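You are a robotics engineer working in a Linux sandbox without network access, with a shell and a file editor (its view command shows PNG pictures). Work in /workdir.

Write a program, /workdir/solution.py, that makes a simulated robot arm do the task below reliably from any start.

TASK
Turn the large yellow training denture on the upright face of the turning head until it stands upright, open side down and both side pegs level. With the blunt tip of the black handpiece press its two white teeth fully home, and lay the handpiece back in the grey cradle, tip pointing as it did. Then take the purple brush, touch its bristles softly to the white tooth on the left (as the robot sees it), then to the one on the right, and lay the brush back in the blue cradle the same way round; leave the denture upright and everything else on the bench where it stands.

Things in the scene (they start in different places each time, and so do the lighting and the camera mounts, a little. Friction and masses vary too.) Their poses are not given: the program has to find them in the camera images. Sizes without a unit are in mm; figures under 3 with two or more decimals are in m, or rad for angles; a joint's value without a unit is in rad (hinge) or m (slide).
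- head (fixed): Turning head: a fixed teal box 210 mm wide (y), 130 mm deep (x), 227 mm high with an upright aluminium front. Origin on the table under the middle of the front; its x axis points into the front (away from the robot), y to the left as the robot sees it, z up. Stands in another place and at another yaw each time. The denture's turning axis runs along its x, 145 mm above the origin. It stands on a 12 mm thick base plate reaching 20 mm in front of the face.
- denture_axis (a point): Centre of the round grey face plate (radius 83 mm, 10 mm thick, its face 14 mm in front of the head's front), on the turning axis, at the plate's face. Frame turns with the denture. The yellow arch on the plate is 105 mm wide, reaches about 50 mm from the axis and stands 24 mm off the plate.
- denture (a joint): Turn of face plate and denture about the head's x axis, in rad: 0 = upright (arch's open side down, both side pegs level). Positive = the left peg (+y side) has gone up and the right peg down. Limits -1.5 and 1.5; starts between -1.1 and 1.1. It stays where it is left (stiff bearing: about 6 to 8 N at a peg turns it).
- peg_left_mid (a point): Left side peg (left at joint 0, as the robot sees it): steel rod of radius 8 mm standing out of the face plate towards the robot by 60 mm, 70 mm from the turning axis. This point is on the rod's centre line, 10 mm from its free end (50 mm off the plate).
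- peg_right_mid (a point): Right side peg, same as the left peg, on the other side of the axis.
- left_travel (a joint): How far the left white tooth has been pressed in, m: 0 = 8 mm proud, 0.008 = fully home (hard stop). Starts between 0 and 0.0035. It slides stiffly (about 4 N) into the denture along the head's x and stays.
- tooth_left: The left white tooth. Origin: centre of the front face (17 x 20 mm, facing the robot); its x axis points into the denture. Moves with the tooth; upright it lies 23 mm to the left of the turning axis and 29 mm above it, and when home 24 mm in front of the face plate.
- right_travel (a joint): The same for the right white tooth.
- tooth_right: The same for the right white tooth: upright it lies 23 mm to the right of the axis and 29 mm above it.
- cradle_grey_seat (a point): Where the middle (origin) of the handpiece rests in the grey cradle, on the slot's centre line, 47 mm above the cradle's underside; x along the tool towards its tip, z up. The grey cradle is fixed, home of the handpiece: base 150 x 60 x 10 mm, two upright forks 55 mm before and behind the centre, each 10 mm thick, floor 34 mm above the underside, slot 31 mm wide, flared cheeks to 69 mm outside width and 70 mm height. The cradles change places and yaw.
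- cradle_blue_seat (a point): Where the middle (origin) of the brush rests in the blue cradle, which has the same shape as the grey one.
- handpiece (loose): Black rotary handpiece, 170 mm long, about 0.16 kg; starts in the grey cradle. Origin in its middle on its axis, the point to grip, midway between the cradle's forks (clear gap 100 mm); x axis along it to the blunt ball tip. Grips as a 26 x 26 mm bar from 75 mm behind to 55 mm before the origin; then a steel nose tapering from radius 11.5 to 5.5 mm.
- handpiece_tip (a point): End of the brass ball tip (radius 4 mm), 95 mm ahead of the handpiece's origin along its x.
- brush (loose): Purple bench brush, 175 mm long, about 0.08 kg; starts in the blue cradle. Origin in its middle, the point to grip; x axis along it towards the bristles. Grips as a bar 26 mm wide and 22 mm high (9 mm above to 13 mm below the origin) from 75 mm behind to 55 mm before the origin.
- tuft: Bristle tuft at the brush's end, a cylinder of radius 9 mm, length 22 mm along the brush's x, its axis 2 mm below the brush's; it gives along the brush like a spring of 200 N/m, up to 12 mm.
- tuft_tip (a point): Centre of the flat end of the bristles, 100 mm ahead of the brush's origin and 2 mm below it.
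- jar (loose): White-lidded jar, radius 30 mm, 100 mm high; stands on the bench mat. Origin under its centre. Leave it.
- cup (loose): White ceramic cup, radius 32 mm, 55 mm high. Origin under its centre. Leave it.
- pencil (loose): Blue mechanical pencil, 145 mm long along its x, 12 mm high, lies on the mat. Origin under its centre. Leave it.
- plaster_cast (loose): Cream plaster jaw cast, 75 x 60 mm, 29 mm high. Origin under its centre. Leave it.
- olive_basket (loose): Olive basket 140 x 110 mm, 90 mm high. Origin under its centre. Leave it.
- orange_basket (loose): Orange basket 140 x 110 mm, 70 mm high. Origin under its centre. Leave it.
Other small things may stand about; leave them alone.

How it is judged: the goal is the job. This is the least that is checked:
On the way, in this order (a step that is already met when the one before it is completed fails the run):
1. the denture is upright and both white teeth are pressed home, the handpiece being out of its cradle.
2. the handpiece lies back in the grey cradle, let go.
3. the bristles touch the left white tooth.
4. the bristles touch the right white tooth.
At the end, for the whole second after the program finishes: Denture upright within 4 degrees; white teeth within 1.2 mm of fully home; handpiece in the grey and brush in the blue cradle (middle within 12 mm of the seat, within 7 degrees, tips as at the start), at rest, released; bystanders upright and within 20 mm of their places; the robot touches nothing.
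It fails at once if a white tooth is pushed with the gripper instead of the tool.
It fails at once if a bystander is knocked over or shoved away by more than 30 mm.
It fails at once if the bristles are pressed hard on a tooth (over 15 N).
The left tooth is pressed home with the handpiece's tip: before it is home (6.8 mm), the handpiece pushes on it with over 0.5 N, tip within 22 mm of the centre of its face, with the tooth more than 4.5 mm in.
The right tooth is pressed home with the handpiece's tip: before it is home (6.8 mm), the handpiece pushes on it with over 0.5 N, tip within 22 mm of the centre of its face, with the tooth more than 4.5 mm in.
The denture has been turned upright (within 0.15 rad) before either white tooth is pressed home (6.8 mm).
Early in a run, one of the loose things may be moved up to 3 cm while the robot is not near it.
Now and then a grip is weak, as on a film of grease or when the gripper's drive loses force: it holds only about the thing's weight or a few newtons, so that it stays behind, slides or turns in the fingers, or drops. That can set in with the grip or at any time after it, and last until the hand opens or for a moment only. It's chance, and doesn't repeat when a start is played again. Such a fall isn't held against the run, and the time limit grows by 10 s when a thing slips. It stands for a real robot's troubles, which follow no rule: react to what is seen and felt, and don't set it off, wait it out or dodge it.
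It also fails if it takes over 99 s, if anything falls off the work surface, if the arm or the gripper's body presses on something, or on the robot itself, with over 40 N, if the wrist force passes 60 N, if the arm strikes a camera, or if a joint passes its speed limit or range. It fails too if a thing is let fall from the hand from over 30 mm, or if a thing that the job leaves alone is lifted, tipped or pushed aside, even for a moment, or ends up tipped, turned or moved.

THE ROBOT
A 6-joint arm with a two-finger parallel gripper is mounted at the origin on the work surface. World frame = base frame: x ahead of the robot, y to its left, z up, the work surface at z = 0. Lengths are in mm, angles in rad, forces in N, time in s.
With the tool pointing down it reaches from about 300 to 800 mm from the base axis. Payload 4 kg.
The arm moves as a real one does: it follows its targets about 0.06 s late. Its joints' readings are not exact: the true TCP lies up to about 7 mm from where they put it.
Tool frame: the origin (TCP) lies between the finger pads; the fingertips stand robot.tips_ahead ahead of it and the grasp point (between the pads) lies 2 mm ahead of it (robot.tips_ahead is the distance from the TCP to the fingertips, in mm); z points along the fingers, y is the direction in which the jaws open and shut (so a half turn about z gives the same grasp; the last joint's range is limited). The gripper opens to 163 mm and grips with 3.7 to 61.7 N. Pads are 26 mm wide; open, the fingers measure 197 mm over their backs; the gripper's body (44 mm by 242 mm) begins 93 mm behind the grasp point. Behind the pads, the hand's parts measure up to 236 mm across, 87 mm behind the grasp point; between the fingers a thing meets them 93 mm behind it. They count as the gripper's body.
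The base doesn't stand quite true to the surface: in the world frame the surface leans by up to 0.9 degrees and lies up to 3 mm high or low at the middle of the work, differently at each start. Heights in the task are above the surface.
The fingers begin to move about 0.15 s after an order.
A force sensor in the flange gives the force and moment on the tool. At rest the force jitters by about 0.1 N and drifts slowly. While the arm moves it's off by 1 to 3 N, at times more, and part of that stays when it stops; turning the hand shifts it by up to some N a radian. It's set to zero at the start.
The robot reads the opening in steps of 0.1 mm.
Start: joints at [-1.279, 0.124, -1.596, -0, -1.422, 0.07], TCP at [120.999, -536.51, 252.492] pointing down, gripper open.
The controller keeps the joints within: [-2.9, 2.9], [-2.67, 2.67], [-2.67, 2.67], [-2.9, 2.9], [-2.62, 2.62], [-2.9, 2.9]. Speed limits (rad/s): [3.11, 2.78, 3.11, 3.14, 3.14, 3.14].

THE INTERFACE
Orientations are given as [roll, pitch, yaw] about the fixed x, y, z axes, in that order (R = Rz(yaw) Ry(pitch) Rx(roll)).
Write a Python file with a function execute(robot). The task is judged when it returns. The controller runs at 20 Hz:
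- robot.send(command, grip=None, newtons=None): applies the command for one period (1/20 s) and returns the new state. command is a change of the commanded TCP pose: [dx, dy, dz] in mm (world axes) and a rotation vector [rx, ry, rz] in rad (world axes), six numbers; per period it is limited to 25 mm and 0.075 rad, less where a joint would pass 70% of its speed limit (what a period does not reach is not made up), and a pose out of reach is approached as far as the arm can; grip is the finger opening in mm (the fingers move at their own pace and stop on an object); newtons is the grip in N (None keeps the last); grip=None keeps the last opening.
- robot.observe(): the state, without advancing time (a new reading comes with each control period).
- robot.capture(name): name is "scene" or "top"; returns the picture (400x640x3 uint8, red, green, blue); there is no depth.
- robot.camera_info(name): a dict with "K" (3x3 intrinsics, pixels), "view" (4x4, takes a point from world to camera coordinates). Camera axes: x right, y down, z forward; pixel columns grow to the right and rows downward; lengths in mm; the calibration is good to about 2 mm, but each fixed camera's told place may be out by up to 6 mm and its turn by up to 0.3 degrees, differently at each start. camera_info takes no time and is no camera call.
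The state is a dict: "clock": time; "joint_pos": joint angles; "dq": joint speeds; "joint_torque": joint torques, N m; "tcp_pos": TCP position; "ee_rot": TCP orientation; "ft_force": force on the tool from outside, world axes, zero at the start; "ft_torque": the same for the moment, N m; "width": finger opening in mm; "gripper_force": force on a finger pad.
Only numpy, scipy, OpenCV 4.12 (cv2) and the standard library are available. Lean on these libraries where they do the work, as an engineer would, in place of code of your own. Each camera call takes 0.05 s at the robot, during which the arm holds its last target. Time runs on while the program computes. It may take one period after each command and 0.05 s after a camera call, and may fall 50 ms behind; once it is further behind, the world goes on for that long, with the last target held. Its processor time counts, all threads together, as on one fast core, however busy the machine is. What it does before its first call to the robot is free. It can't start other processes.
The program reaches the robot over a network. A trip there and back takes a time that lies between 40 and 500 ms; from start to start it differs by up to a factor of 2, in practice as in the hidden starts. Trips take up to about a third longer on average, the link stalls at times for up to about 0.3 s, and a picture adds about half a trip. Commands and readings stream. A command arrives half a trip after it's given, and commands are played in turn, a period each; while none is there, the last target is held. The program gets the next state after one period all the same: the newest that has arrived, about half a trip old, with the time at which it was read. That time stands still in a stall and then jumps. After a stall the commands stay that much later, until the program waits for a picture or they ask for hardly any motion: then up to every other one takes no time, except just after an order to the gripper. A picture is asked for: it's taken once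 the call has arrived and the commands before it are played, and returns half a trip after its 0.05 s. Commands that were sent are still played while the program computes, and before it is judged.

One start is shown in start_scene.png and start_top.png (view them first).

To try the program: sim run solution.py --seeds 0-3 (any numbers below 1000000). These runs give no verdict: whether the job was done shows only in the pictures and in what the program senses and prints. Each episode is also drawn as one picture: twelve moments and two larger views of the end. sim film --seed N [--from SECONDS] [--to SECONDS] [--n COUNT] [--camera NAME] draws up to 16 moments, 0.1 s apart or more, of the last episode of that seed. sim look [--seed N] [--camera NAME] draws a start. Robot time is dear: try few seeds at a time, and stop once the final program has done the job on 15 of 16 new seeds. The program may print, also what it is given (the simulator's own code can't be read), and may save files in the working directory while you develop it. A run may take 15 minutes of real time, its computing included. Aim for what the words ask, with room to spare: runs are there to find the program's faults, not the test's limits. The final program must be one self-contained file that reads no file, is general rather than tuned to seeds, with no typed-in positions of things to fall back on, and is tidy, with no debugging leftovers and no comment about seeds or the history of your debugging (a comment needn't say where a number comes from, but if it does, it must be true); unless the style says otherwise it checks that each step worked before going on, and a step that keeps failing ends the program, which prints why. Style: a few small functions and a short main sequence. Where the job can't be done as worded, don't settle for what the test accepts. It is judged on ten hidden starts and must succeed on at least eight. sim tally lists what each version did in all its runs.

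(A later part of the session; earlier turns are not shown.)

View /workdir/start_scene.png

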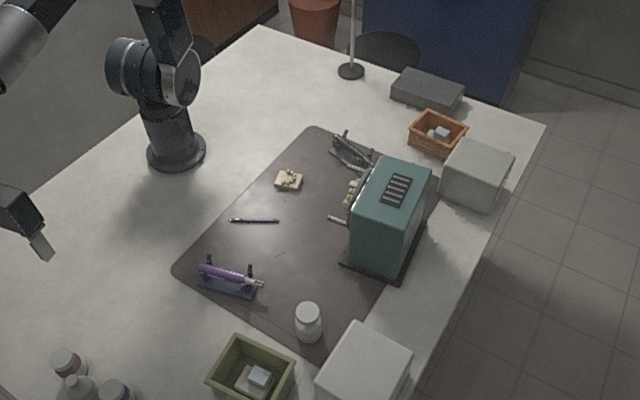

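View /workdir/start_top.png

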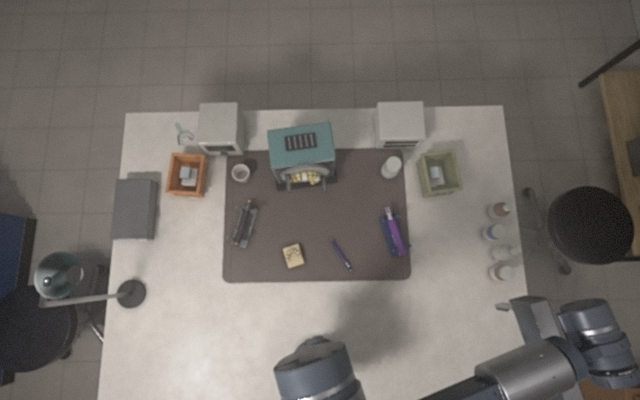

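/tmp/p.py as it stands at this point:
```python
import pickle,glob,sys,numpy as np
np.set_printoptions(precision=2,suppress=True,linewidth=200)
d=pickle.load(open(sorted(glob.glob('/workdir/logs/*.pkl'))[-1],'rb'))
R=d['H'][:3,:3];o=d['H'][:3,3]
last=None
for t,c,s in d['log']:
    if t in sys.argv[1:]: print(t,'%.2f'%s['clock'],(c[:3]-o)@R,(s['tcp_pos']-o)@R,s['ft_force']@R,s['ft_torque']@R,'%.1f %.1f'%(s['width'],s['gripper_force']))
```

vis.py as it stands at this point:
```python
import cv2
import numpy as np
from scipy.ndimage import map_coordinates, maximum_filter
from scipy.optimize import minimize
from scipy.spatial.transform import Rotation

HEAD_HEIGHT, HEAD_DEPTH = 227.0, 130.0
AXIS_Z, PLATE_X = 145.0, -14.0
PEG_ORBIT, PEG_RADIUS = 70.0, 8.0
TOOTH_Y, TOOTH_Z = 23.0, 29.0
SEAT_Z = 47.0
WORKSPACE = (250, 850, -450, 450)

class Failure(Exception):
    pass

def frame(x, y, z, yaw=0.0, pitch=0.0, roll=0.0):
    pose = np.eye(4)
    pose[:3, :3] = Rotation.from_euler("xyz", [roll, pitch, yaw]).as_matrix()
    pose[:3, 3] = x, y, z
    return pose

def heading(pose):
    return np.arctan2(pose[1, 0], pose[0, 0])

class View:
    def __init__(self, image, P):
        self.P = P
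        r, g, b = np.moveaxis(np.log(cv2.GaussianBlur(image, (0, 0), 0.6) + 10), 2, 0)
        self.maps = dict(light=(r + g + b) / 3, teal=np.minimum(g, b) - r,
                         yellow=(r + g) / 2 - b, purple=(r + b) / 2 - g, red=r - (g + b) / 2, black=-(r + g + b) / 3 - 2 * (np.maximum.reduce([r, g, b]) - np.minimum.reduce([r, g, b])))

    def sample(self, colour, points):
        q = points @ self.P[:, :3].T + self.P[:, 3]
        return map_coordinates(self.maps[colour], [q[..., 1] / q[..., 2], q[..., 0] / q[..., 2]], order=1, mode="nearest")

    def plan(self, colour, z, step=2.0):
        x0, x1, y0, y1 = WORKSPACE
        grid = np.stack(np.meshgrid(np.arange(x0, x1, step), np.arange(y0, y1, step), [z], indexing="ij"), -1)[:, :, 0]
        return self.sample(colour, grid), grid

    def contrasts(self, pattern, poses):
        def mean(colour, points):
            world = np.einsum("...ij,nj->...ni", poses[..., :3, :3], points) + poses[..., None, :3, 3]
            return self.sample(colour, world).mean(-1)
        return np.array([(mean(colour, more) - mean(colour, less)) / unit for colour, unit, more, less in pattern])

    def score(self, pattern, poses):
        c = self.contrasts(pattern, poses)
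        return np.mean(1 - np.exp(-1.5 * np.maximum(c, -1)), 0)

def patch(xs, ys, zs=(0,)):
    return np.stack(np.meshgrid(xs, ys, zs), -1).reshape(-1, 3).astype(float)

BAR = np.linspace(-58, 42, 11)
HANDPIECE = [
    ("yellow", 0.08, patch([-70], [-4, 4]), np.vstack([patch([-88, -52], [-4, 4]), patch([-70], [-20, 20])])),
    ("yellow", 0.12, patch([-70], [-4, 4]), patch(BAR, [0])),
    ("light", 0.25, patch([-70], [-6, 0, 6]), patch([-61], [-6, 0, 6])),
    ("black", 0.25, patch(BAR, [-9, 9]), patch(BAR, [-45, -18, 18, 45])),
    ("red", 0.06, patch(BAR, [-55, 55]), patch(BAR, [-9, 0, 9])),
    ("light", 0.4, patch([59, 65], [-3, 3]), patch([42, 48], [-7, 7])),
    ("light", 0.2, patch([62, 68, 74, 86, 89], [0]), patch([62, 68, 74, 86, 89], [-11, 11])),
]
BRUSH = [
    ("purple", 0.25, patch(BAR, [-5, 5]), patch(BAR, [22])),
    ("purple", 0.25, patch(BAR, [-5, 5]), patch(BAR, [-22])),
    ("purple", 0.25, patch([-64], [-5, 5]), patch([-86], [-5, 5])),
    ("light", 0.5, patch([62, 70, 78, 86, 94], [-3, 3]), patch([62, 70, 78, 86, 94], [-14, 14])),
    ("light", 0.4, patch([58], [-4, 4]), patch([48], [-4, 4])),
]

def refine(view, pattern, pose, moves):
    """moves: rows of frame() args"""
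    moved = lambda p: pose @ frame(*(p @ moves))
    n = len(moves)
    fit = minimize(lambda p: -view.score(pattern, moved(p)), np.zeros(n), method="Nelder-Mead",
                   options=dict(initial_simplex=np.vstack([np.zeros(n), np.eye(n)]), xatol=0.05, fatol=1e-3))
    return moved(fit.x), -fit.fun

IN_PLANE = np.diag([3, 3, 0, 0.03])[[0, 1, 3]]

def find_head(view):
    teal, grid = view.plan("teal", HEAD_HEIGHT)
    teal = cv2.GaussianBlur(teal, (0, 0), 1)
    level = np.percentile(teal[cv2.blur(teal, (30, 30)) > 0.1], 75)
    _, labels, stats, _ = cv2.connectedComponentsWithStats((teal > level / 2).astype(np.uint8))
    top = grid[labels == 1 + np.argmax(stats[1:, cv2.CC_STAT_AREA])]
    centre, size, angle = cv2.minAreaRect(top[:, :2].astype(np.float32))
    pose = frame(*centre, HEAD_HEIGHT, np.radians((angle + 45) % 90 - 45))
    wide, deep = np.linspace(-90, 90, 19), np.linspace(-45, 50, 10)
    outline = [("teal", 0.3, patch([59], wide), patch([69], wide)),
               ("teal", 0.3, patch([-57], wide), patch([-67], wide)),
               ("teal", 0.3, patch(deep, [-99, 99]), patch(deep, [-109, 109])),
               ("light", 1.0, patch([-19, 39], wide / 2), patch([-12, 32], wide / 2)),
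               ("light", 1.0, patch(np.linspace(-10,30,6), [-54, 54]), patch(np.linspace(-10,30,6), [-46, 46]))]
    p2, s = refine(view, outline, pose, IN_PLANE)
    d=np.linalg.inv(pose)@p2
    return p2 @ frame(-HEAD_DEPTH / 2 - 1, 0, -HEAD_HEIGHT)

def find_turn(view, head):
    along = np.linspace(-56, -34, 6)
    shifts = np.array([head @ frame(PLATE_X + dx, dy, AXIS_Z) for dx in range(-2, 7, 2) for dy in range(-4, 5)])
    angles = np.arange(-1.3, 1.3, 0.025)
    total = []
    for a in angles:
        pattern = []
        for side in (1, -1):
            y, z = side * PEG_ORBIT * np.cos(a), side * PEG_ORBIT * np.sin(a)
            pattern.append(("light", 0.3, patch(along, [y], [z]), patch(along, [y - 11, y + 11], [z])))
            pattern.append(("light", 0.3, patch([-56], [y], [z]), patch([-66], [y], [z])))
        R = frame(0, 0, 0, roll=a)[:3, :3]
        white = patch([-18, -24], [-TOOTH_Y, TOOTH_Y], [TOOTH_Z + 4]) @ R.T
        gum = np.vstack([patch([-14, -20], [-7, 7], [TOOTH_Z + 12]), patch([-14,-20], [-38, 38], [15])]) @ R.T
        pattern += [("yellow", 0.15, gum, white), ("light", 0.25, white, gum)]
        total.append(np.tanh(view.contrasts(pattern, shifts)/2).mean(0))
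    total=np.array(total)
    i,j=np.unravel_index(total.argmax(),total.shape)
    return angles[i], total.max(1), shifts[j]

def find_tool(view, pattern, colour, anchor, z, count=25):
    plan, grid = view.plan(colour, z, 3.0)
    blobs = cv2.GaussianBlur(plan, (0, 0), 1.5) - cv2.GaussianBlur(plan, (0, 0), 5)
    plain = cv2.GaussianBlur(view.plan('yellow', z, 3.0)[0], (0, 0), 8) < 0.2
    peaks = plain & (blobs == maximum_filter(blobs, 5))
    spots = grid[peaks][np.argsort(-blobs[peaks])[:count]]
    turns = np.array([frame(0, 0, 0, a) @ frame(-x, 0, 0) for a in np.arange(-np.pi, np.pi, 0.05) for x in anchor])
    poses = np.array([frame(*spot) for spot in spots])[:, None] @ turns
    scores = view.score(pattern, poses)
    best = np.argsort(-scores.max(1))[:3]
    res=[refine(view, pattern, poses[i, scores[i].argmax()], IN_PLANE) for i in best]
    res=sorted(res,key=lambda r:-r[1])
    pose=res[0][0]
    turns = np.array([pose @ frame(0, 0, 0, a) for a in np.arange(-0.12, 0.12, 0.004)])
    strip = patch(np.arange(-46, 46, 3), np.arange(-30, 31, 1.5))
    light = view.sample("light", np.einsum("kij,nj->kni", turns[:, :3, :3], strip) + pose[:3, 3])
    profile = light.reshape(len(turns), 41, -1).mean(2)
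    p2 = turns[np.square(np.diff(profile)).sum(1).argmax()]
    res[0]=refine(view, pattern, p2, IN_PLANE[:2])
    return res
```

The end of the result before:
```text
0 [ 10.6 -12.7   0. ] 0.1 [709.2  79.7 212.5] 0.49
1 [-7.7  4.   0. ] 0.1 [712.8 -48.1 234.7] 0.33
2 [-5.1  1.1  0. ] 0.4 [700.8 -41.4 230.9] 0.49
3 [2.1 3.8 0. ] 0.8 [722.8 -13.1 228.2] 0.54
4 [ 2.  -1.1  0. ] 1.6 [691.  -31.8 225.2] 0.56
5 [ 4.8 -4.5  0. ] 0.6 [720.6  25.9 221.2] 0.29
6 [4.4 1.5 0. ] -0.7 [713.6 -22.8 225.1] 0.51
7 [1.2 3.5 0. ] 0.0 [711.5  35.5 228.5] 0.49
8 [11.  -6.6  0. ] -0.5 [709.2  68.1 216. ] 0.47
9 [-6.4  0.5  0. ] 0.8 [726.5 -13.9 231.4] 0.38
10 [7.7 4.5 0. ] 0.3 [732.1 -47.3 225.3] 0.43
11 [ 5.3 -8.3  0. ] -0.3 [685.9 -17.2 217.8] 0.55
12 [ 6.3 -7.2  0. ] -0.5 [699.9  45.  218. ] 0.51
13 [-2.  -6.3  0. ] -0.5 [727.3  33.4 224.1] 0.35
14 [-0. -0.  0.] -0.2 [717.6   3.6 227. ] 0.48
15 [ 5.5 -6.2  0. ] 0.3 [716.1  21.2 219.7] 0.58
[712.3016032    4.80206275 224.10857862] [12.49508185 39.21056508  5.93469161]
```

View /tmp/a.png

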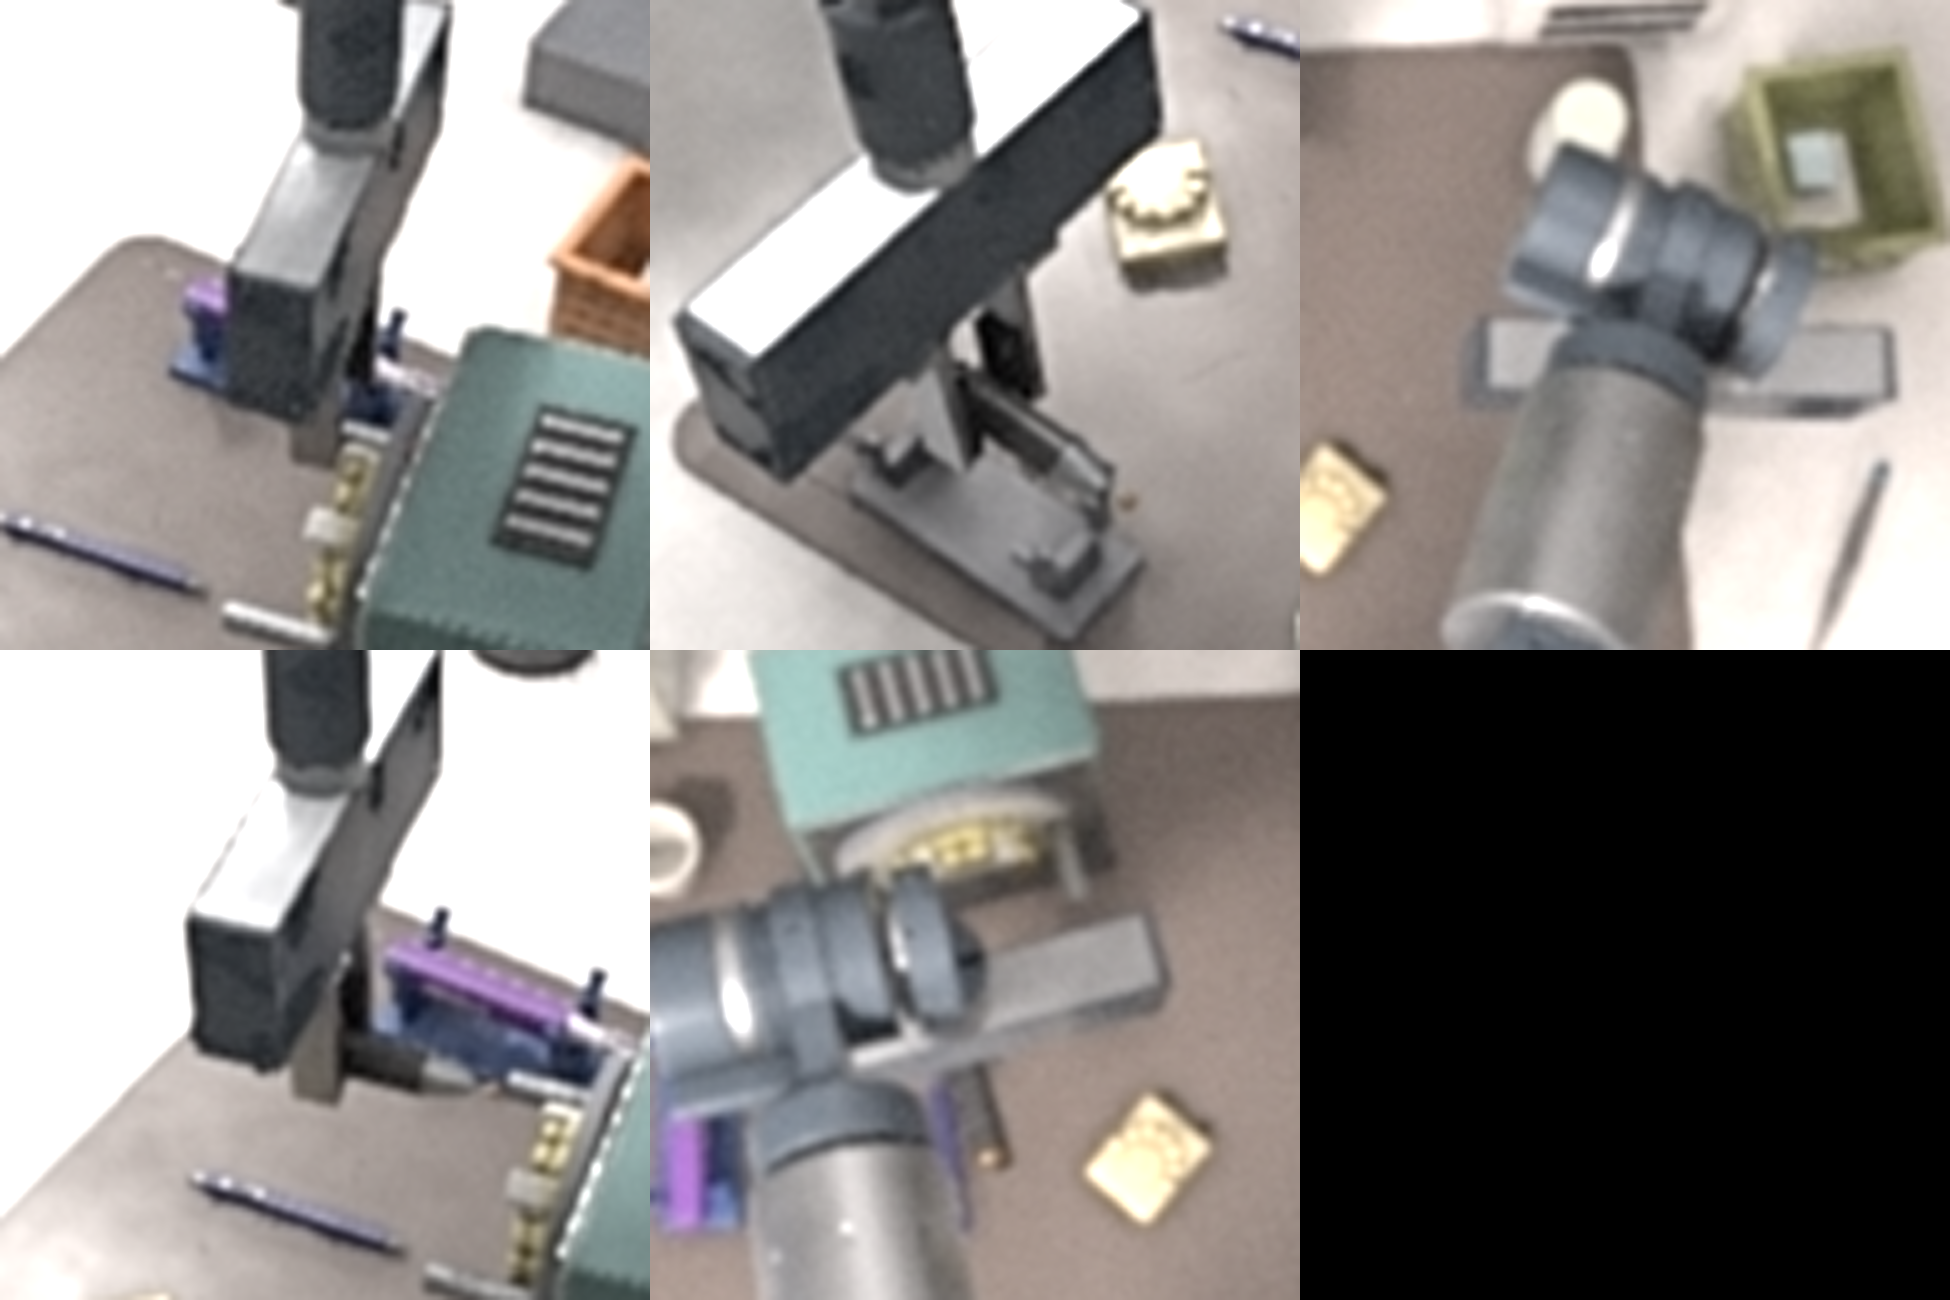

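```bash
cd /workdir; cat > solution.py <<'E'
"""Turn the denture upright, press its white teeth home, then brush them.

The cameras place things to about a centimetre; the rest is found by touch.
Poses are 4x4 matrices (mm, rad). The hand's pose has its origin at the TCP,
x along a held tool, y along the jaws' travel and z up the fingers.
"""
from dataclasses import dataclass

import cv2
import numpy as np
from scipy.ndimage import map_coordinates, maximum_filter
from scipy.optimize import minimize
from scipy.spatial.transform import Rotation

PERIOD = 0.05
X, Y, Z = np.eye(3)
LEFT, RIGHT = 1, -1
WORKSPACE = (250, 850, -450, 450)      # x and y ranges searched in pictures
ATTEMPTS = 3

# Head and denture. The denture's frame is at the centre of the face plate.
HEAD_TOP, AXIS_HEIGHT, TOP_TO_PLATE = 222, 145, 79
PEG_ORBIT, PEG_RADIUS, PEG_LENGTH = 70, 8, 60
TOOTH_HOME, TOOTH_Y, TOOTH_Z, TOOTH_TRAVEL = 24, 23, 29, 8

# Tools and cradles.
SEAT_HEIGHT, BAR_WIDTH, SLOT_PLAY = 47, 26, 2.5

# Hand.
PAD_WIDTH, FINGER_THICKNESS = 26, 17
SENSOR_LEVER = 0.197                   # m from the force sensor to the TCP
LIGHT_GRIP, PEG_GRIP, TOOL_GRIP = 3.7, 14, 40


class Failure(Exception):
    """A step did not work."""


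def frame(x=0, y=0, z=0, yaw=0, pitch=0, roll=0):
    pose = np.eye(4)
    pose[:3, :3] = Rotation.from_euler("xyz", [roll, pitch, yaw]).as_matrix()
    pose[:3, 3] = x, y, z
    return pose


def coordinates(pose):
    """The inverse of frame(): x, y, z, yaw, pitch, roll."""
    return np.r_[pose[:3, 3], Rotation.from_matrix(pose[:3, :3]).as_euler("xyz")[::-1]]


def offset(reference, pose):
    """Coordinates of a pose in a reference frame."""
    return coordinates(np.linalg.inv(reference) @ pose)


def at_height(pose, z):
    return frame(z=z - pose[2, 3]) @ pose


# ---------------------------------------------------------------- vision

def patch(xs, ys, zs=(0,)):
    return np.stack(np.meshgrid(xs, ys, zs), -1).reshape(-1, 3).astype(float)


# A pattern is a list of contrasts on a thing, in its own frame:
# (colour, usual difference, points with more of it, points with less).
BAR = np.linspace(-58, 42, 11)
NOSE = [62, 68, 74, 86, 89]
HANDPIECE_PATTERN = [
    ("yellow", 0.08, patch([-70], [-4, 4]),
     np.vstack([patch([-88, -52], [-4, 4]), patch([-70], [-20, 20])])),
    ("yellow", 0.12, patch([-70], [-4, 4]), patch(BAR, [0])),
    ("light", 0.25, patch([-70], [-6, 0, 6]), patch([-61], [-6, 0, 6])),
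    ("black", 0.25, patch(BAR, [-9, 9]), patch(BAR, [-45, -18, 18, 45])),
    ("red", 0.06, patch(BAR, [-55, 55]), patch(BAR, [-9, 0, 9])),
    ("light", 0.4, patch([59, 65], [-3, 3]), patch([42, 48], [-7, 7])),
    ("light", 0.2, patch(NOSE, [0]), patch(NOSE, [-11, 11])),
]
BRUSH_PATTERN = [
    ("purple", 0.25, patch(BAR, [-5, 5]), patch(BAR, [22])),
    ("purple", 0.25, patch(BAR, [-5, 5]), patch(BAR, [-22])),
    ("purple", 0.25, patch([-64], [-5, 5]), patch([-86], [-5, 5])),
    ("light", 0.5, patch(NOSE, [-3, 3]), patch(NOSE, [-14, 14])),
    ("light", 0.4, patch([58], [-4, 4]), patch([48], [-4, 4])),
]
WIDE, DEEP = np.linspace(-90, 90, 19), np.linspace(-45, 50, 10)
HEAD_TOP_PATTERN = [
    ("teal", 0.3, patch([59], WIDE), patch([69], WIDE)),
    ("teal", 0.3, patch([-57], WIDE), patch([-67], WIDE)),
    ("teal", 0.3, patch(DEEP, [-99, 99]), patch(DEEP, [-109, 109])),
    ("light", 1.0, patch([-19, 39], WIDE / 2), patch([-12, 32], WIDE / 2)),
    ("light", 1.0, patch(range(-10, 31, 8), [-54, 54]), patch(range(-10, 31, 8), [-46, 46])),
]
ALONG, ACROSS, TURN = np.diag([3, 3, 0, 0.03])[[0, 1, 3]]     # first steps of a fit


class View:
    """A picture as colour maps that can be sampled at points in the world."""

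    def __init__(self, image, projection):
        self.projection = projection
        r, g, b = rgb = np.moveaxis(np.log(cv2.GaussianBlur(image, (0, 0), 0.6) + 10), 2, 0)
        light = (r + g + b) / 3
        self.maps = dict(light=light, black=-light - 2 * np.ptp(rgb, axis=0),
                         red=r - (g + b) / 2, yellow=(r + g) / 2 - b,
                         purple=(r + b) / 2 - g, teal=np.minimum(g, b) - r)

    def sample(self, colour, poses, points):
        matrix = self.projection @ poses
        u, v, w = np.moveaxis(matrix[..., :3] @ points.T + matrix[..., 3:], -2, 0)
        return map_coordinates(self.maps[colour], [v / w, u / w], order=1, mode="nearest")

    def plan(self, colour, z, step):
        """A map of the workspace at one height, and the point under each cell."""
        xs, ys = np.arange(*WORKSPACE[:2], step), np.arange(*WORKSPACE[2:], step)
        points = patch(xs, ys, [z])
        shape = len(ys), len(xs)
        return self.sample(colour, np.eye(4), points).reshape(shape), points.reshape(*shape, 3)

    def score(self, pattern, poses):
        """How well a pattern shows at each pose: 0 not at all, about 0.8 as usual."""
        contrasts = [(self.sample(colour, poses, more).mean(-1)
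                      - self.sample(colour, poses, less).mean(-1)) / usual
                     for colour, usual, more, less in pattern]
        return np.mean(1 - np.exp(-1.5 * np.maximum(contrasts, -1)), 0)

    def fit(self, pattern, pose, *freedoms):
        """The best pose near a given one, and its score."""
        n = len(freedoms)
        simplex = np.vstack([np.zeros(n), np.eye(n)])
        best = minimize(lambda p: -self.score(pattern, pose @ frame(*p @ freedoms)), simplex[0],
                        method="Nelder-Mead",
                        options=dict(initial_simplex=simplex, xatol=0.05, fatol=1e-3))
        return pose @ frame(*best.x @ freedoms), -best.fun


def find_head_top(view):
    teal, points = view.plan("teal", HEAD_TOP, 2)
    teal = cv2.GaussianBlur(teal, (0, 0), 1)
    mask = teal > cv2.blur(teal, (15, 15)).max() / 2
    count, labels, stats, _ = cv2.connectedComponentsWithStats(mask.astype(np.uint8))
    if count > 1:
        top = points[labels == 1 + stats[1:, cv2.CC_STAT_AREA].argmax()]
        centre, size, angle = cv2.minAreaRect(top[:, :2].astype(np.float32))
        if 100 < min(size) < 160 and 180 < max(size) < 240:
            pose = frame(*centre, HEAD_TOP, np.radians((angle + 45) % 90 - 45))
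            return view.fit(HEAD_TOP_PATTERN, pose, ALONG, ACROSS, TURN)[0]
    raise Failure("the head is not to be seen")


def denture_pattern(angle):
    """Bright pegs, and white teeth among yellow ones, at one turn of the denture."""
    turn = frame(roll=angle)[:3, :3].T
    white = patch([-18, -24], [-TOOTH_Y, TOOTH_Y], [TOOTH_Z + 4]) @ turn
    yellow = np.vstack([patch([-14, -20], [-7, 7], [41]), patch([-14, -20], [-38, 38], [15])]) @ turn
    pattern = [("yellow", 0.3, yellow, white), ("light", 0.5, white, yellow)]
    shaft = np.linspace(-56, -34, 6)
    for _, y, z in patch([0], [PEG_ORBIT, -PEG_ORBIT]) @ turn:
        pattern += [("light", 0.6, patch(shaft, [y], [z]), patch(shaft, [y - 11, y + 11], [z])),
                    ("light", 0.6, patch([-56], [y], [z]), patch([-66], [y], [z]))]
    return pattern


def find_denture(view):
    """The upright denture's frame, and how far the denture is turned from it."""
    plate = find_head_top(view) @ frame(-TOP_TO_PLATE, 0, AXIS_HEIGHT - HEAD_TOP)
    poses = np.array([plate @ frame(*shift) for shift in patch(range(-4, 7, 2), range(-5, 6))])
    angles = np.arange(-1.3, 1.3, 0.025)
    scores = np.array([view.score(denture_pattern(angle), poses) for angle in angles])
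    i, j = np.unravel_index(scores.argmax(), scores.shape)
    return poses[j], angles[i]


def straighten(view, pose):
    """Turn a tool's pose until the edges along the tool are sharpest."""
    poses = np.array([pose @ frame(yaw=yaw) for yaw in np.arange(-0.1, 0.1, 0.004)])
    xs, ys = np.arange(-46, 46, 3), np.arange(-30, 31, 1.5)
    profiles = view.sample("light", poses, patch(xs, ys)).reshape(-1, len(ys), len(xs)).mean(2)
    return poses[np.square(np.diff(profiles)).sum(1).argmax()]


def find_tool(view, tool, height):
    """Search the workspace for a tool whose axis lies at the given height."""
    plan, points = view.plan(tool.mark, height + 5, 3)
    blobs = cv2.GaussianBlur(plan, (0, 0), 1.5) - cv2.GaussianBlur(plan, (0, 0), 5)
    plain = cv2.GaussianBlur(view.plan("yellow", height, 3)[0], (0, 0), 8) < 0.2
    peaks = plain & (blobs == maximum_filter(blobs, 5))
    spots = points[peaks][np.argsort(-blobs[peaks])[:30 // len(tool.mark_x)]]
    turns = np.array([frame(yaw=yaw) for yaw in np.arange(-np.pi, np.pi, 0.05)])
    turns = np.concatenate([turns @ frame(-x) for x in tool.mark_x])
    poses = np.array([frame(*spot) for spot in spots])[:, None] @ turns
    scores = view.score(tool.pattern, poses)
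    fits = [view.fit(tool.pattern, poses[i, scores[i].argmax()], ALONG, ACROSS, TURN)
            for i in np.argsort(-scores.max(1))[:2]]
    pose, score = max(fits, key=lambda fit: fit[1])
    if score < 0.45:
        raise Failure(f"the {tool.name} is not to be seen")
    pose, _ = view.fit(tool.pattern, straighten(view, pose), ALONG, ACROSS)
    return at_height(pose, height)


# ---------------------------------------------------------------- the arm

class Arm:
    """Smooth moves, moves until contact, the jaws and the cameras."""

    def __init__(self, robot):
        self.robot = robot
        self.tips = robot.tips_ahead
        self.state = robot.observe()
        self.target = self.pose

    @property
    def pose(self):
        return frame(*self.state["tcp_pos"], *self.state["ee_rot"][::-1]) @ frame(roll=np.pi)

    @property
    def width(self):
        return self.state["width"]

    @property
    def wrench(self):
        """Force and moment at the sensor, in the hand's axes."""
        return np.array([self.state["ft_force"], self.state["ft_torque"]]) @ self.target[:3, :3]

    def step(self, target=None, grip=None, newtons=None):
        target = self.target if target is None else target
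        turn = Rotation.from_matrix(target[:3, :3] @ self.target[:3, :3].T).as_rotvec()
        self.state = self.robot.send(np.r_[(target - self.target)[:3, 3], turn], grip, newtons)
        self.target = target

    def hold(self, periods):
        """Stay for some fresh readings; return their mean wrench."""
        readings = {}
        while len(readings) < periods:
            self.step()
            readings[self.state["clock"]] = self.wrench
        return np.mean(list(readings.values()), 0)

    def settle(self):
        """Wait until the arm has played its commands and come to rest."""
        for _ in range(40):
            self.hold(1)
            if (np.linalg.norm((self.pose - self.target)[:3, 3]) < 3
                    and np.abs(self.state["dq"]).max() < 0.02):
                return
        raise Failure("the arm does not reach its target")

    def move(self, *waypoints, speed=550):
        """Minimum-jerk legs through the waypoints, overlapping at the corners."""
        stops = np.array([coordinates(pose) for pose in (self.target, *waypoints)])
        legs = np.diff(stops, axis=0)
        lengths = np.linalg.norm(legs[:, :3], axis=1)
        times = np.maximum.reduce([1.9 * lengths / speed, np.sqrt(lengths / 280),
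                                   1.5 * np.abs(legs[:, 3:]).sum(1) + PERIOD])
        starts = np.r_[0, np.cumsum(times[:-1] - 0.4 * np.minimum(times[:-1], times[1:]))]
        for t in np.arange(PERIOD, starts[-1] + times[-1] + PERIOD, PERIOD):
            s = np.clip((t - starts) / times, 0, 1)
            self.step(frame(*stops[0] + (s ** 3 * (10 - 15 * s + 6 * s * s)) @ legs))

    def creep(self, direction, distance, speed):
        """Go slowly along a hand axis, yielding the travel and the change of wrench.

        The target never gets far ahead of the arm, which bounds the force of a
        contact however late the readings are.
        """
        self.settle()
        zero, start = self.hold(3), self.target
        travel = 0
        for _ in range(int((2 * distance / speed + 2) / PERIOD)):
            if offset(self.pose, self.target)[:3] @ direction < 5:
                self.step(self.target @ frame(*direction * speed * PERIOD))
            else:
                self.step()
            travel = offset(start, self.pose)[:3] @ direction
            yield travel, self.wrench - zero
            if travel > distance:
                return

    def relax(self, direction):
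        """End a contact: take the target back to just short of where the arm is."""
        lead = offset(self.pose, self.target)[:3] @ direction
        self.step(self.target @ frame(*-direction * (lead + 1)))

    def touch(self, direction, distance, what, newtons=3):
        """Creep until something resists; return the hand's pose there."""
        for _, (force, _) in self.creep(direction, distance, 13):
            if -force @ direction > newtons:
                pose = self.pose
                self.relax(direction)
                return pose
        raise Failure(f"the fingers missed {what}")

    def jaws(self, width, newtons=None):
        """Order an opening and wait until the fingers have reached it or stopped."""
        self.step(grip=width, newtons=newtons)
        widths = []
        while abs(self.width - width) > 4 and len(widths) < 40:
            self.hold(1)
            widths.append(self.width)
            if len(widths) > 8 and np.ptp(widths[-3:]) < 0.4:
                break

    def feel_between(self, thickness, what):
        """Close lightly on a thing. Return its middle, and the side it pushes the hand to."""
        self.settle()
        zero = self.hold(2)
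        self.jaws(0, LIGHT_GRIP)
        push = (self.hold(2) - zero)[1, 0] / SENSOR_LEVER
        if self.width < thickness - 6:
            raise Failure(f"{what} is not between the fingers")
        side = np.sign(push) if abs(push) > 2 else 0
        return self.pose @ frame(y=side * (self.width - thickness) / 2), side

    def look(self, camera, pictures=2):
        info = self.robot.camera_info(camera)
        image = np.mean([self.robot.capture(camera) for _ in range(pictures)], 0, np.float32)
        return View(image, info["K"] @ info["view"][:3])


# ---------------------------------------------------------------- the denture

def peg(denture, angle, side):
    """Where the hand holds a peg, well clear of the teeth."""
    return denture @ frame(7 - PEG_LENGTH, side * PEG_ORBIT * np.cos(angle),
                           side * PEG_ORBIT * np.sin(angle))


def turn_by_peg(arm, denture, angle):
    """Lead the higher peg down to about level; return the denture's frame, x and y as felt."""
    side = LEFT if angle > 0 else RIGHT
    reach = 7 + PAD_WIDTH / 2
    before = peg(denture, angle, side) @ frame(-reach - 16, 0, -3)
    arm.step(grip=0)
    arm.move(at_height(before @ frame(-25), 250), before)
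    contact = arm.touch(X, 30, "the peg's end")
    denture = denture @ frame(offset(peg(denture, angle, side), contact)[0] + reach)

    arm.move(arm.target @ frame(-2))
    arm.jaws(64, LIGHT_GRIP)
    arm.move(peg(denture, angle, side))
    middle, _ = arm.feel_between(2 * PEG_RADIUS, "the peg")
    denture = denture @ frame(y=offset(peg(denture, angle, side), middle)[1])
    if abs(angle) > 0.15:
        arm.move(peg(denture, angle, side))
        arm.hold(2)
        arm.step(newtons=PEG_GRIP)
        steps = int(25 * abs(angle)) + 8
        for share in (1 + np.cos(np.linspace(0, np.pi, steps))) / 2:
            arm.step(peg(denture, angle * share, side))
        arm.step(newtons=LIGHT_GRIP)
        arm.hold(5)
        arm.jaws(30)
        middle, _ = arm.feel_between(2 * PEG_RADIUS, "the peg")
        denture = denture @ frame(y=offset(peg(denture, 0, side), middle)[1])
    return denture


def level_pegs(arm, denture):
    """Press on both pegs at once, which levels them; return the denture's frame, z as felt."""
    on_pegs = denture @ frame(7 - PEG_LENGTH, 0, PEG_RADIUS + arm.tips)
    arm.jaws(40)
    arm.step(grip=2 * PEG_ORBIT - FINGER_THICKNESS)
    arm.move(at_height(arm.target, on_pegs[2, 3] + 35), on_pegs @ frame(z=35), on_pegs @ frame(z=22))
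    arm.step(newtons=TOOL_GRIP)
    for _, (force, moment) in arm.creep(-Z, 40, 15):
        one_sided = abs(moment[0] - force[1] * SENSOR_LEVER) / (PEG_ORBIT / 1000)
        if force[2] > 18 and one_sided < 0.6 * force[2]:
            denture = denture @ frame(z=offset(on_pegs, arm.pose)[2])
            arm.relax(-Z)
            return denture
        if force[2] > 35:
            break
    arm.relax(-Z)
    raise Failure("the pegs did not come level")


# ---------------------------------------------------------------- the tools

@dataclass
class Tool:
    name: str
    pattern: list
    mark: str                   # colour that gives it away ...
    mark_x: tuple               # ... and where along the tool that is
    top: float                  # height of the bar's top above the origin
    tip: np.ndarray
    seen_seat: np.ndarray = None    # its place in the cradle, as the top camera has it
    seat: np.ndarray = None         # the same, as the arm has it
    held: np.ndarray = None         # its pose in the hand


def pick_up(arm, tool, pose):
    arm.step(grip=0, newtons=TOOL_GRIP)
    on_top = pose @ frame(z=tool.top + arm.tips)
    arm.move(on_top @ frame(z=80), on_top @ frame(z=12))
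    contact = arm.touch(-Z, 26, f"the {tool.name}")
    pose = pose @ frame(z=offset(on_top, contact)[2])
    arm.step(arm.target @ frame(z=2))
    arm.jaws(56, LIGHT_GRIP)
    tool.held = frame(z=2)
    grasp = np.linalg.inv(tool.held)
    arm.move(pose @ grasp)
    middle, side = arm.feel_between(BAR_WIDTH, f"the {tool.name}")
    pose = pose @ frame(y=offset(pose, middle)[1] + side * SLOT_PLAY)
    arm.move(pose @ grasp)
    arm.hold(3)
    arm.step(newtons=TOOL_GRIP)
    arm.hold(4)
    tool.seat = pose
    arm.move(pose @ frame(z=70))


def check_held(arm, tool):
    if abs(arm.width - BAR_WIDTH) > 5:
        raise Failure(f"the {tool.name} has left the fingers")


def aim(arm, tool, denture, side, gap):
    """Bring the tool's tip to a gap before a white tooth's home position."""
    tooth = denture @ frame(-TOOTH_HOME - gap, side * TOOTH_Y, TOOTH_Z)
    goal = tooth @ np.linalg.inv(tool.held @ tool.tip)
    if np.linalg.norm((goal - arm.target)[:3, 3]) > 100:
        arm.move(goal @ frame(-45), goal, speed=450)
    else:
        arm.move(arm.target @ frame(offset(arm.target, goal)[0] - 4), goal)
    check_held(arm, tool)


def press_tooth(arm, tool, denture, side):
    gap = TOOTH_TRAVEL + 9
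    aim(arm, tool, denture, side, gap)
    first = None
    for travel, (force, _) in arm.creep(X, gap + 9, 12):
        if first is None and -force[0] > 1.5:
            first = travel
        if -force[0] > 11:
            arm.relax(X)
            return first - gap, travel - gap
    arm.relax(X)
    raise Failure("the tooth did not reach its stop")


def brush_tooth(arm, tool, denture, side):
    gap = 9
    aim(arm, tool, denture, side, gap)
    for travel, (_, moment) in arm.creep(X, gap + 13, 10):
        if moment[1] / SENSOR_LEVER > 0.7:
            arm.hold(5)
            return travel - gap
    raise Failure("the bristles did not meet the tooth")


def put_back(arm, tool):
    goal = tool.seat @ np.linalg.inv(tool.held)
    arm.move(arm.target @ frame(-55), frame(z=75) @ goal, frame(z=14) @ goal, speed=450)
    for travel, (force, _) in arm.creep(-Z, 20, 14):
        if force[2] > 4:
            break
    arm.relax(-Z)
    arm.step(newtons=LIGHT_GRIP)
    arm.jaws(50)
    arm.move(frame(z=75) @ goal)
    return travel - 14


def execute(robot):
    arm = Arm(robot)
    handpiece = Tool("handpiece", HANDPIECE_PATTERN, "yellow", (-70,), 13, frame(95))
    brush = Tool("brush", BRUSH_PATTERN, "purple", range(-70, 50, 12), 9, frame(100, 0, -2))
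    view = arm.look("top", 3)
    seen, angle = find_denture(view)
    for tool in (handpiece, brush):
        tool.seen_seat = find_tool(view, tool, SEAT_HEIGHT)
    denture = level_pegs(arm, turn_by_peg(arm, seen, angle))
    shift = frame(*(denture - seen)[:3, 3] * [1, 1, 0.5])
    lookout = at_height(denture @ frame(-170), 200)
    arm.move(arm.target @ frame(z=15), lookout)
    for tool, work in ((handpiece, press_tooth), (brush, brush_tooth)):
        find_tool(arm.look("top"), tool, SEAT_HEIGHT)
        pick_up(arm, tool, shift @ tool.seen_seat)
        for side in (LEFT, RIGHT):
            work(arm, tool, denture, side)
        put_back(arm, tool)
        arm.move(lookout)
        find_tool(arm.look("top"), tool, SEAT_HEIGHT)
E
cat > devwrap.py <<'E'

import pickle, time, sys, os
_LOG=[];_PICS=[];_CALLS=[];_stack=['']
_ID='%d_%d'%(time.time()*1000,os.getpid())
def _dump(): pickle.dump(dict(log=_LOG,pics=_PICS,calls=_CALLS),open('/workdir/logs/%s.pkl'%_ID,'wb'))
def _fmt(r):
    if isinstance(r,tuple): return '('+', '.join(_fmt(x) for x in r)+')'
    if isinstance(r,np.ndarray) and r.shape==(4,4): c=coordinates(r); return '[%.1f %.1f %.1f | %.1f %.1f]'%(*c[:3],*np.degrees(c[3:5]))
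    if isinstance(r,(float,np.floating)): return '%.2f'%r
    return str(r)
_now=lambda: _LOG[-1][2]['clock'] if _LOG else 0
def _wrap(f,name):
    def g(*a,**k):
        _stack.append(name); t=_now()
        try:
            r=f(*a,**k); _CALLS.append((name,t,r)); print('%5.1f-%5.1f %s %s'%(t,_now(),name,_fmt(r))); return r
        except Failure as e:
            print('%5.1f-%5.1f %s FAIL %s'%(t,_now(),name,e)); raise
        finally: _stack.pop()
    return g
for _n in 'find_denture find_tool turn_by_peg level_pegs pick_up press_tooth brush_tooth put_back locate inspect find_held'.split():
    if _n in globals(): globals()[_n]=_wrap(globals()[_n],_n)
Arm.feel_between=_wrap(Arm.feel_between,'  feel'); Arm.touch=_wrap(Arm.touch,'  touch')
_step=Arm.step
def _s(self,*a,**k):
    _step(self,*a,**k); _LOG.append(('/'.join(x.strip() for x in _stack[1:]),self.target,self.state))
    if len(_LOG)%40==0 or np.linalg.norm(self.state['ft_force'])>40: pickle.dump(dict(log=_LOG[-60:]),open('/workdir/logs/%s.tail'%_ID,'wb'))
Arm.step=_s
_vi=View.__init__
def _v(self,im,P): _PICS.append((_now(),im.astype(np.float16),P,_LOG[-1][1] if _LOG else None)); _vi(self,im,P)
View.__init__=_v
_ex=execute
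def execute(robot):
    print('log',_ID)
    try: _ex(robot)
    finally: _dump()
E
cat > extra.py <<'E'
_aim=aim
def aim(arm,*a):
    _aim(arm,*a); arm.settle(); arm.look('scene',1)
E
cat > dev.sh <<'E'
#!/bin/bash
cd /workdir; cat solution.py $2 devwrap.py > dev.py; sim run dev.py --seeds $1
E
chmod +x dev.sh; rm logs/*; ./dev.sh 1-2 extra.py
```

```text
seed 1: stopped at 5.87 s: the program stopped with an error, or used up its computing time (5.87 s, 0.34 s of it while the program computed)
  peaks (forces smoothed over 0.04 s; joint_speed as a share of its limit): {'wrist_N': 1.91, 'joint_speed': 0.43}
  printed:
    Traceback (most recent call last):
      File "/workdir/dev.py", line 525, in execute
        try: _ex(robot)
             ~~~^^^^^^^
      File "/workdir/dev.py", line 476, in execute
        denture = level_pegs(arm, turn_by_peg(arm, seen, angle))
                                  ~~~~~~~~~~~^^^^^^^^^^^^^^^^^^
      File "/workdir/dev.py", line 506, in g
        r=f(*a,**k); _CALLS.append((name,t,r)); print('%5.1f-%5.1f %s %s'%(t,_now(),name,_fmt(r))); return r
      File "/workdir/dev.py", line 337, in turn_by_peg
        contact = arm.touch(X, 30, "the peg's end")
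      File "/workdir/dev.py", line 506, in g
        r=f(*a,**k); _CALLS.append((name,t,r)); print('%5.1f-%5.1f %s %s'%(t,_now(),name,_fmt(r))); return r
      File "/workdir/dev.py", line 288, in touch
        for _, (force, _) in self.creep(direction, distance, 13):
                             ~~~~~~~~~~^^^^^^^^^^^^^^^^^^^^^^^^^
      File "/workdir/dev.py", line 268, in creep
        self.settle()
        ~~~~~~~~~~~^^
      File "/workdir/dev.py", line 248, in settle
        raise Failure("the arm does not reach its target")
    program.Failure: the arm does not reach its target
    log 1799227561737_7987
      0.0-  0.0 find_denture ([621.6 62.5 145.0 | 13.2 0.0], 0.02)
      0.0-  0.0 find_tool [467.4 -273.7 47.0 | -4.2 0.0]
      0.0-  0.0 find_tool [449.3 263.2 47.0 | 2.6 0.0]
      3.8-  5.8   touch FAIL the arm does not reach its target
      0.0-  5.8 turn_by_peg FAIL the arm does not reach its target
seed 2: stopped at 5.67 s: the program stopped with an error, or used up its computing time (5.67 s, 0.19 s of it while the program computed)
  peaks (forces smoothed over 0.04 s; joint_speed as a share of its limit): {'wrist_N': 1.96, 'joint_speed': 0.41}
  printed:
    Traceback (most recent call last):
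      File "/workdir/dev.py", line 525, in execute
        try: _ex(robot)
             ~~~^^^^^^^
      File "/workdir/dev.py", line 476, in execute
        denture = level_pegs(arm, turn_by_peg(arm, seen, angle))
                                  ~~~~~~~~~~~^^^^^^^^^^^^^^^^^^
      File "/workdir/dev.py", line 506, in g
        r=f(*a,**k); _CALLS.append((name,t,r)); print('%5.1f-%5.1f %s %s'%(t,_now(),name,_fmt(r))); return r
      File "/workdir/dev.py", line 337, in turn_by_peg
        contact = arm.touch(X, 30, "the peg's end")
      File "/workdir/dev.py", line 506, in g
        r=f(*a,**k); _CALLS.append((name,t,r)); print('%5.1f-%5.1f %s %s'%(t,_now(),name,_fmt(r))); return r
      File "/workdir/dev.py", line 288, in touch
        for _, (force, _) in self.creep(direction, distance, 13):
                             ~~~~~~~~~~^^^^^^^^^^^^^^^^^^^^^^^^^
      File "/workdir/dev.py", line 268, in creep
        self.settle()
        ~~~~~~~~~~~^^
      File "/workdir/dev.py", line 248, in settle
        raise Failure("the arm does not reach its target")
    program.Failure: the arm does not reach its target
    log 1799227561720_7986
      0.0-  0.0 find_denture ([618.7 -19.1 145.0 | -11.8 0.0], 0.07)
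      0.0-  0.0 find_tool [464.4 -252.8 47.0 | -15.7 0.0]
      0.0-  0.0 find_tool [474.3 271.2 47.0 | -11.9 0.0]
      3.6-  5.6   touch FAIL the arm does not reach its target
      0.0-  5.6 turn_by_peg FAIL the arm does not reach its target
seed 1 drawn, picture: /workdir/pics/film_20_1.png
seed 2 drawn, picture: /workdir/pics/film_20_2.png
2 run
```

```bash
cd /workdir; cat > /tmp/p.py <<'E'
import pickle,glob,sys,numpy as np
sys.path.insert(0,'/workdir')
from solution import *
np.set_printoptions(precision=2,suppress=True,linewidth=200)
f=sorted(glob.glob('/workdir/logs/*%s*.pkl'%sys.argv[1]) or glob.glob('/workdir/logs/*%s*.tail'%sys.argv[1]))[-1]
d=pickle.load(open(f,'rb'));t0,t1=map(float,sys.argv[2:4]);k=int(sys.argv[4]) if len(sys.argv)>4 else 1
L=[l for l in d['log'] if t0<=l[2]['clock']<=t1][::k];R=L[-1][1][:3,:3]
for t,c,s in L: print(t[-14:],'%.2f'%s['clock'],(c[:3,3]@R).round(1),(s['tcp_pos']@R).round(1),(s['ft_force']@R).round(1),s['ft_torque']@R,'%.1f %.1f dq %.3f'%(s['width'],s['gripper_force'],abs(s['dq']).max()))
E
python3 /tmp/p.py 7987 0 6 5
```

```text
turn_by_peg 0.88 [  -4.6 -549.5  251.7] [  -4.6 -549.5  251.9] [-0.3 -0.   0. ] [-0.01 -0.   -0.  ] 163.4 0.0 dq 0.001
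turn_by_peg 1.12 [  -0.6 -545.2  251.7] [  -4.6 -549.5  252.3] [ 0.3  0.1 -0.4] [-0.02  0.   -0.01] 156.7 0.0 dq 0.019
turn_by_peg 1.38 [  23.  -520.3  251.6] [   5.4 -538.5  252.3] [0.2 0.1 0.5] [-0.04  0.04  0.  ] 109.5 0.0 dq 0.278
turn_by_peg 1.62 [  73.7 -466.8  251.4] [  40.6 -501.3  252.1] [-0.1  0.8 -0.6] [-0.02  0.03  0.03] 60.3 0.0 dq 0.525
turn_by_peg 1.88 [ 148.8 -387.5  251.2] [ 102.3 -437.   252.1] [1.9 1.6 1.7] [-0.02  0.02  0.04] 11.0 0.0 dq 0.843
turn_by_peg 2.12 [ 238.8 -292.5  250.9] [ 184.4 -349.8  252.5] [2.3 4.2 0.2] [ 0.01 -0.    0.05] 0.4 0.0 dq 1.248
turn_by_peg 2.38 [ 330.5 -195.7  250.6] [ 271.  -258.9  253.1] [3.7 4.5 1.2] [ 0.03 -0.01  0.08] 0.4 0.0 dq 1.340
turn_by_peg 2.62 [ 410.4 -111.3  250.3] [ 353.4 -167.1  251.3] [4.  6.5 1.4] [ 0.02 -0.02  0.11] 0.4 0.0 dq 1.122
turn_by_peg 2.87 [467.8 -50.8 250.1] [423.2 -93.8 250.5] [ 4.2  8.3 -0.1] [ 0.08 -0.03  0.12] 0.4 0.0 dq 0.653
turn_by_peg 3.12 [497.9 -19.  250. ] [471.4 -43.7 249.9] [3.6 7.5 0.6] [ 0.07 -0.05  0.15] 0.4 0.0 dq 0.327
turn_by_peg 3.38 [509.5 -11.  232.7] [492.5 -24.1 250.4] [2.8 8.4 0.3] [ 0.04 -0.01  0.13] 0.4 0.0 dq 0.111
turn_by_peg 3.62 [526.4 -11.  161. ] [510.2 -21.8 210.7] [ 3.4  7.6 -0.4] [ 0.03 -0.    0.16] 0.4 0.0 dq 0.623
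n_by_peg/touch 3.88 [530.5 -11.  143.7] [519.  -21.5 144.2] [ 3.2  8.7 -2.2] [ 0.05 -0.01  0.15] 0.4 0.0 dq 0.152
n_by_peg/touch 4.12 [530.5 -11.  143.7] [520.8 -21.4 145.8] [ 3.   8.  -0.3] [0.04 0.   0.13] 0.4 0.0 dq 0.024
n_by_peg/touch 4.38 [530.5 -11.  143.7] [521.  -21.4 146.1] [ 3.3  8.4 -0.3] [ 0.03 -0.    0.15] 0.4 0.0 dq 0.001
n_by_peg/touch 4.62 [530.5 -11.  143.7] [520.8 -21.4 145.4] [ 3.3  8.  -0.1] [ 0.03 -0.02  0.14] 0.4 0.0 dq 0.012
n_by_peg/touch 4.88 [530.5 -11.  143.7] [520.5 -21.8 144.6] [3.3 8.4 0.3] [ 0.05 -0.01  0.14] 0.4 0.0 dq 0.003
n_by_peg/touch 5.12 [530.5 -11.  143.7] [520.5 -21.9 144.6] [3.2 8.1 0.4] [0.03 0.01 0.15] 0.4 0.0 dq 0.001
n_by_peg/touch 5.38 [530.5 -11.  143.7] [520.5 -21.9 144.5] [ 3.1  8.1 -0.1] [ 0.02 -0.01  0.15] 0.4 0.0 dq 0.002
n_by_peg/touch 5.62 [530.5 -11.  143.7] [520.5 -21.9 144.5] [3.3 8.3 0.2] [ 0.03 -0.01  0.14] 0.4 0.0 dq 0.002
```

```bash
cd /workdir; python3 - <<'E'
s=open('solution.py').read()
s=s.replace("""        self.state = self.robot.send(np.r_[(target - self.target)[:3, 3], turn], grip, newtons)
        self.target = target
""","""        shift = (target - self.target)[:3, 3]
        shift *= 24.5 / max(24.5, np.linalg.norm(shift))
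        self.state = self.robot.send(np.r_[shift, turn], grip, newtons)
        self.target = frame(*self.target[:3, 3] + shift - target[:3, 3]) @ target
""").replace("speed=550","speed=480").replace(", speed=450","")
open('solution.py','w').write(s)
E
./dev.sh 1-2 extra.py
```

```text
seed 1: ran (52.69 s, 0.79 s of it while the program computed)
  peaks (forces smoothed over 0.04 s; joint_speed as a share of its limit): {'wrist_N': 31.27, 'joint_speed': 0.45}
  printed:
    log 1799227592405_9354
      0.0-  0.0 find_denture ([621.6 62.5 145.0 | 13.2 0.0], 0.02)
      0.0-  0.0 find_tool [467.4 -273.7 47.0 | -4.2 0.0]
      0.0-  0.0 find_tool [449.3 263.2 47.0 | 2.6 0.0]
      4.2-  5.9   touch [531.9 112.9 144.5 | 13.2 0.0]
      6.9-  8.2   feel ([553.7 107.5 148.1 | 13.1 -0.1], -1.00)
      0.0-  8.2 turn_by_peg [621.3 51.5 145.0 | 13.2 0.0]
      8.2- 12.0 level_pegs [621.3 51.5 138.9 | 13.2 0.0]
     12.8- 12.8 find_tool [467.2 -274.0 47.0 | -3.9 0.0]
     14.9- 16.2   touch [467.3 -285.3 73.4 | -4.2 -0.1]
     17.2- 18.4   feel ([467.1 -284.1 44.9 | -4.1 -0.1], 1.00)
     12.8- 19.5 pick_up None
     19.5- 23.8 press_tooth (-2.40, 3.23)
     23.8- 27.0 press_tooth (-4.72, 3.07)
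     27.0- 31.2 put_back -0.45
     32.5- 32.5 find_tool [452.5 219.7 47.0 | 145.2 0.0]
     32.5- 32.5 find_tool [449.2 264.9 47.0 | 0.8 0.0]
     34.6- 36.2   touch [449.3 251.6 69.1 | 2.5 -0.1]
     37.2- 38.4   feel ([449.0 252.2 44.7 | 2.6 -0.1], 1.00)
     32.5- 39.4 pick_up None
     39.4- 42.9 brush_tooth 1.68
     42.9- 45.6 brush_tooth 2.04
     45.6- 49.7 put_back -3.84
     50.8- 50.8 find_tool [449.5 263.4 47.0 | 3.1 0.0]
seed 2: ran (53.28 s, 0.71 s of it while the program computed)
  peaks (forces smoothed over 0.04 s; joint_speed as a share of its limit): {'wrist_N': 32.35, 'joint_speed': 0.39}
  printed:
    log 1799227592260_9355
      0.0-  0.0 find_denture ([618.7 -19.1 145.0 | -11.8 0.0], 0.07)
      0.0-  0.0 find_tool [464.4 -252.8 47.0 | -15.7 0.0]
      0.0-  0.0 find_tool [474.3 271.2 47.0 | -11.9 0.0]
      4.2-  5.3   touch [552.6 65.7 148.0 | -11.8 -0.1]
      6.4-  7.7   feel ([571.4 56.5 151.5 | -11.8 -0.1], -1.00)
      0.0-  7.7 turn_by_peg [608.8 -22.5 145.0 | -11.8 0.0]
      7.7- 11.7 level_pegs [608.8 -22.5 139.0 | -11.8 0.0]
     12.5- 12.5 find_tool [464.6 -252.3 47.0 | -15.9 0.0]
     14.4- 16.1   touch [454.6 -256.7 69.0 | -15.7 -0.1]
     17.1- 18.4   feel ([455.1 -254.7 41.0 | -15.7 -0.1], 1.00)
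     12.5- 19.4 pick_up None
     19.4- 23.9 press_tooth (-1.58, 6.16)
     23.9- 27.3 press_tooth (-1.80, 6.22)
     27.3- 31.6 put_back -0.94
     32.7- 32.7 find_tool [464.4 -252.8 47.0 | -16.2 0.0]
     32.7- 32.7 find_tool [474.1 271.3 47.0 | -11.8 0.0]
     35.1- 36.5   touch [464.6 267.4 70.4 | -11.9 -0.1]
     37.5- 38.7   feel ([464.2 267.2 46.1 | -11.8 -0.1], 0)
     32.7- 39.7 pick_up None
     39.7- 43.2 brush_tooth 2.84
     43.2- 46.0 brush_tooth 2.39
     46.0- 50.4 put_back -0.38
     51.5- 51.5 find_tool [473.9 269.6 47.0 | -12.0 0.0]
seed 1 drawn, picture: /workdir/pics/film_22_1.png
seed 2 drawn, picture: /workdir/pics/film_22_2.png
2 run
```

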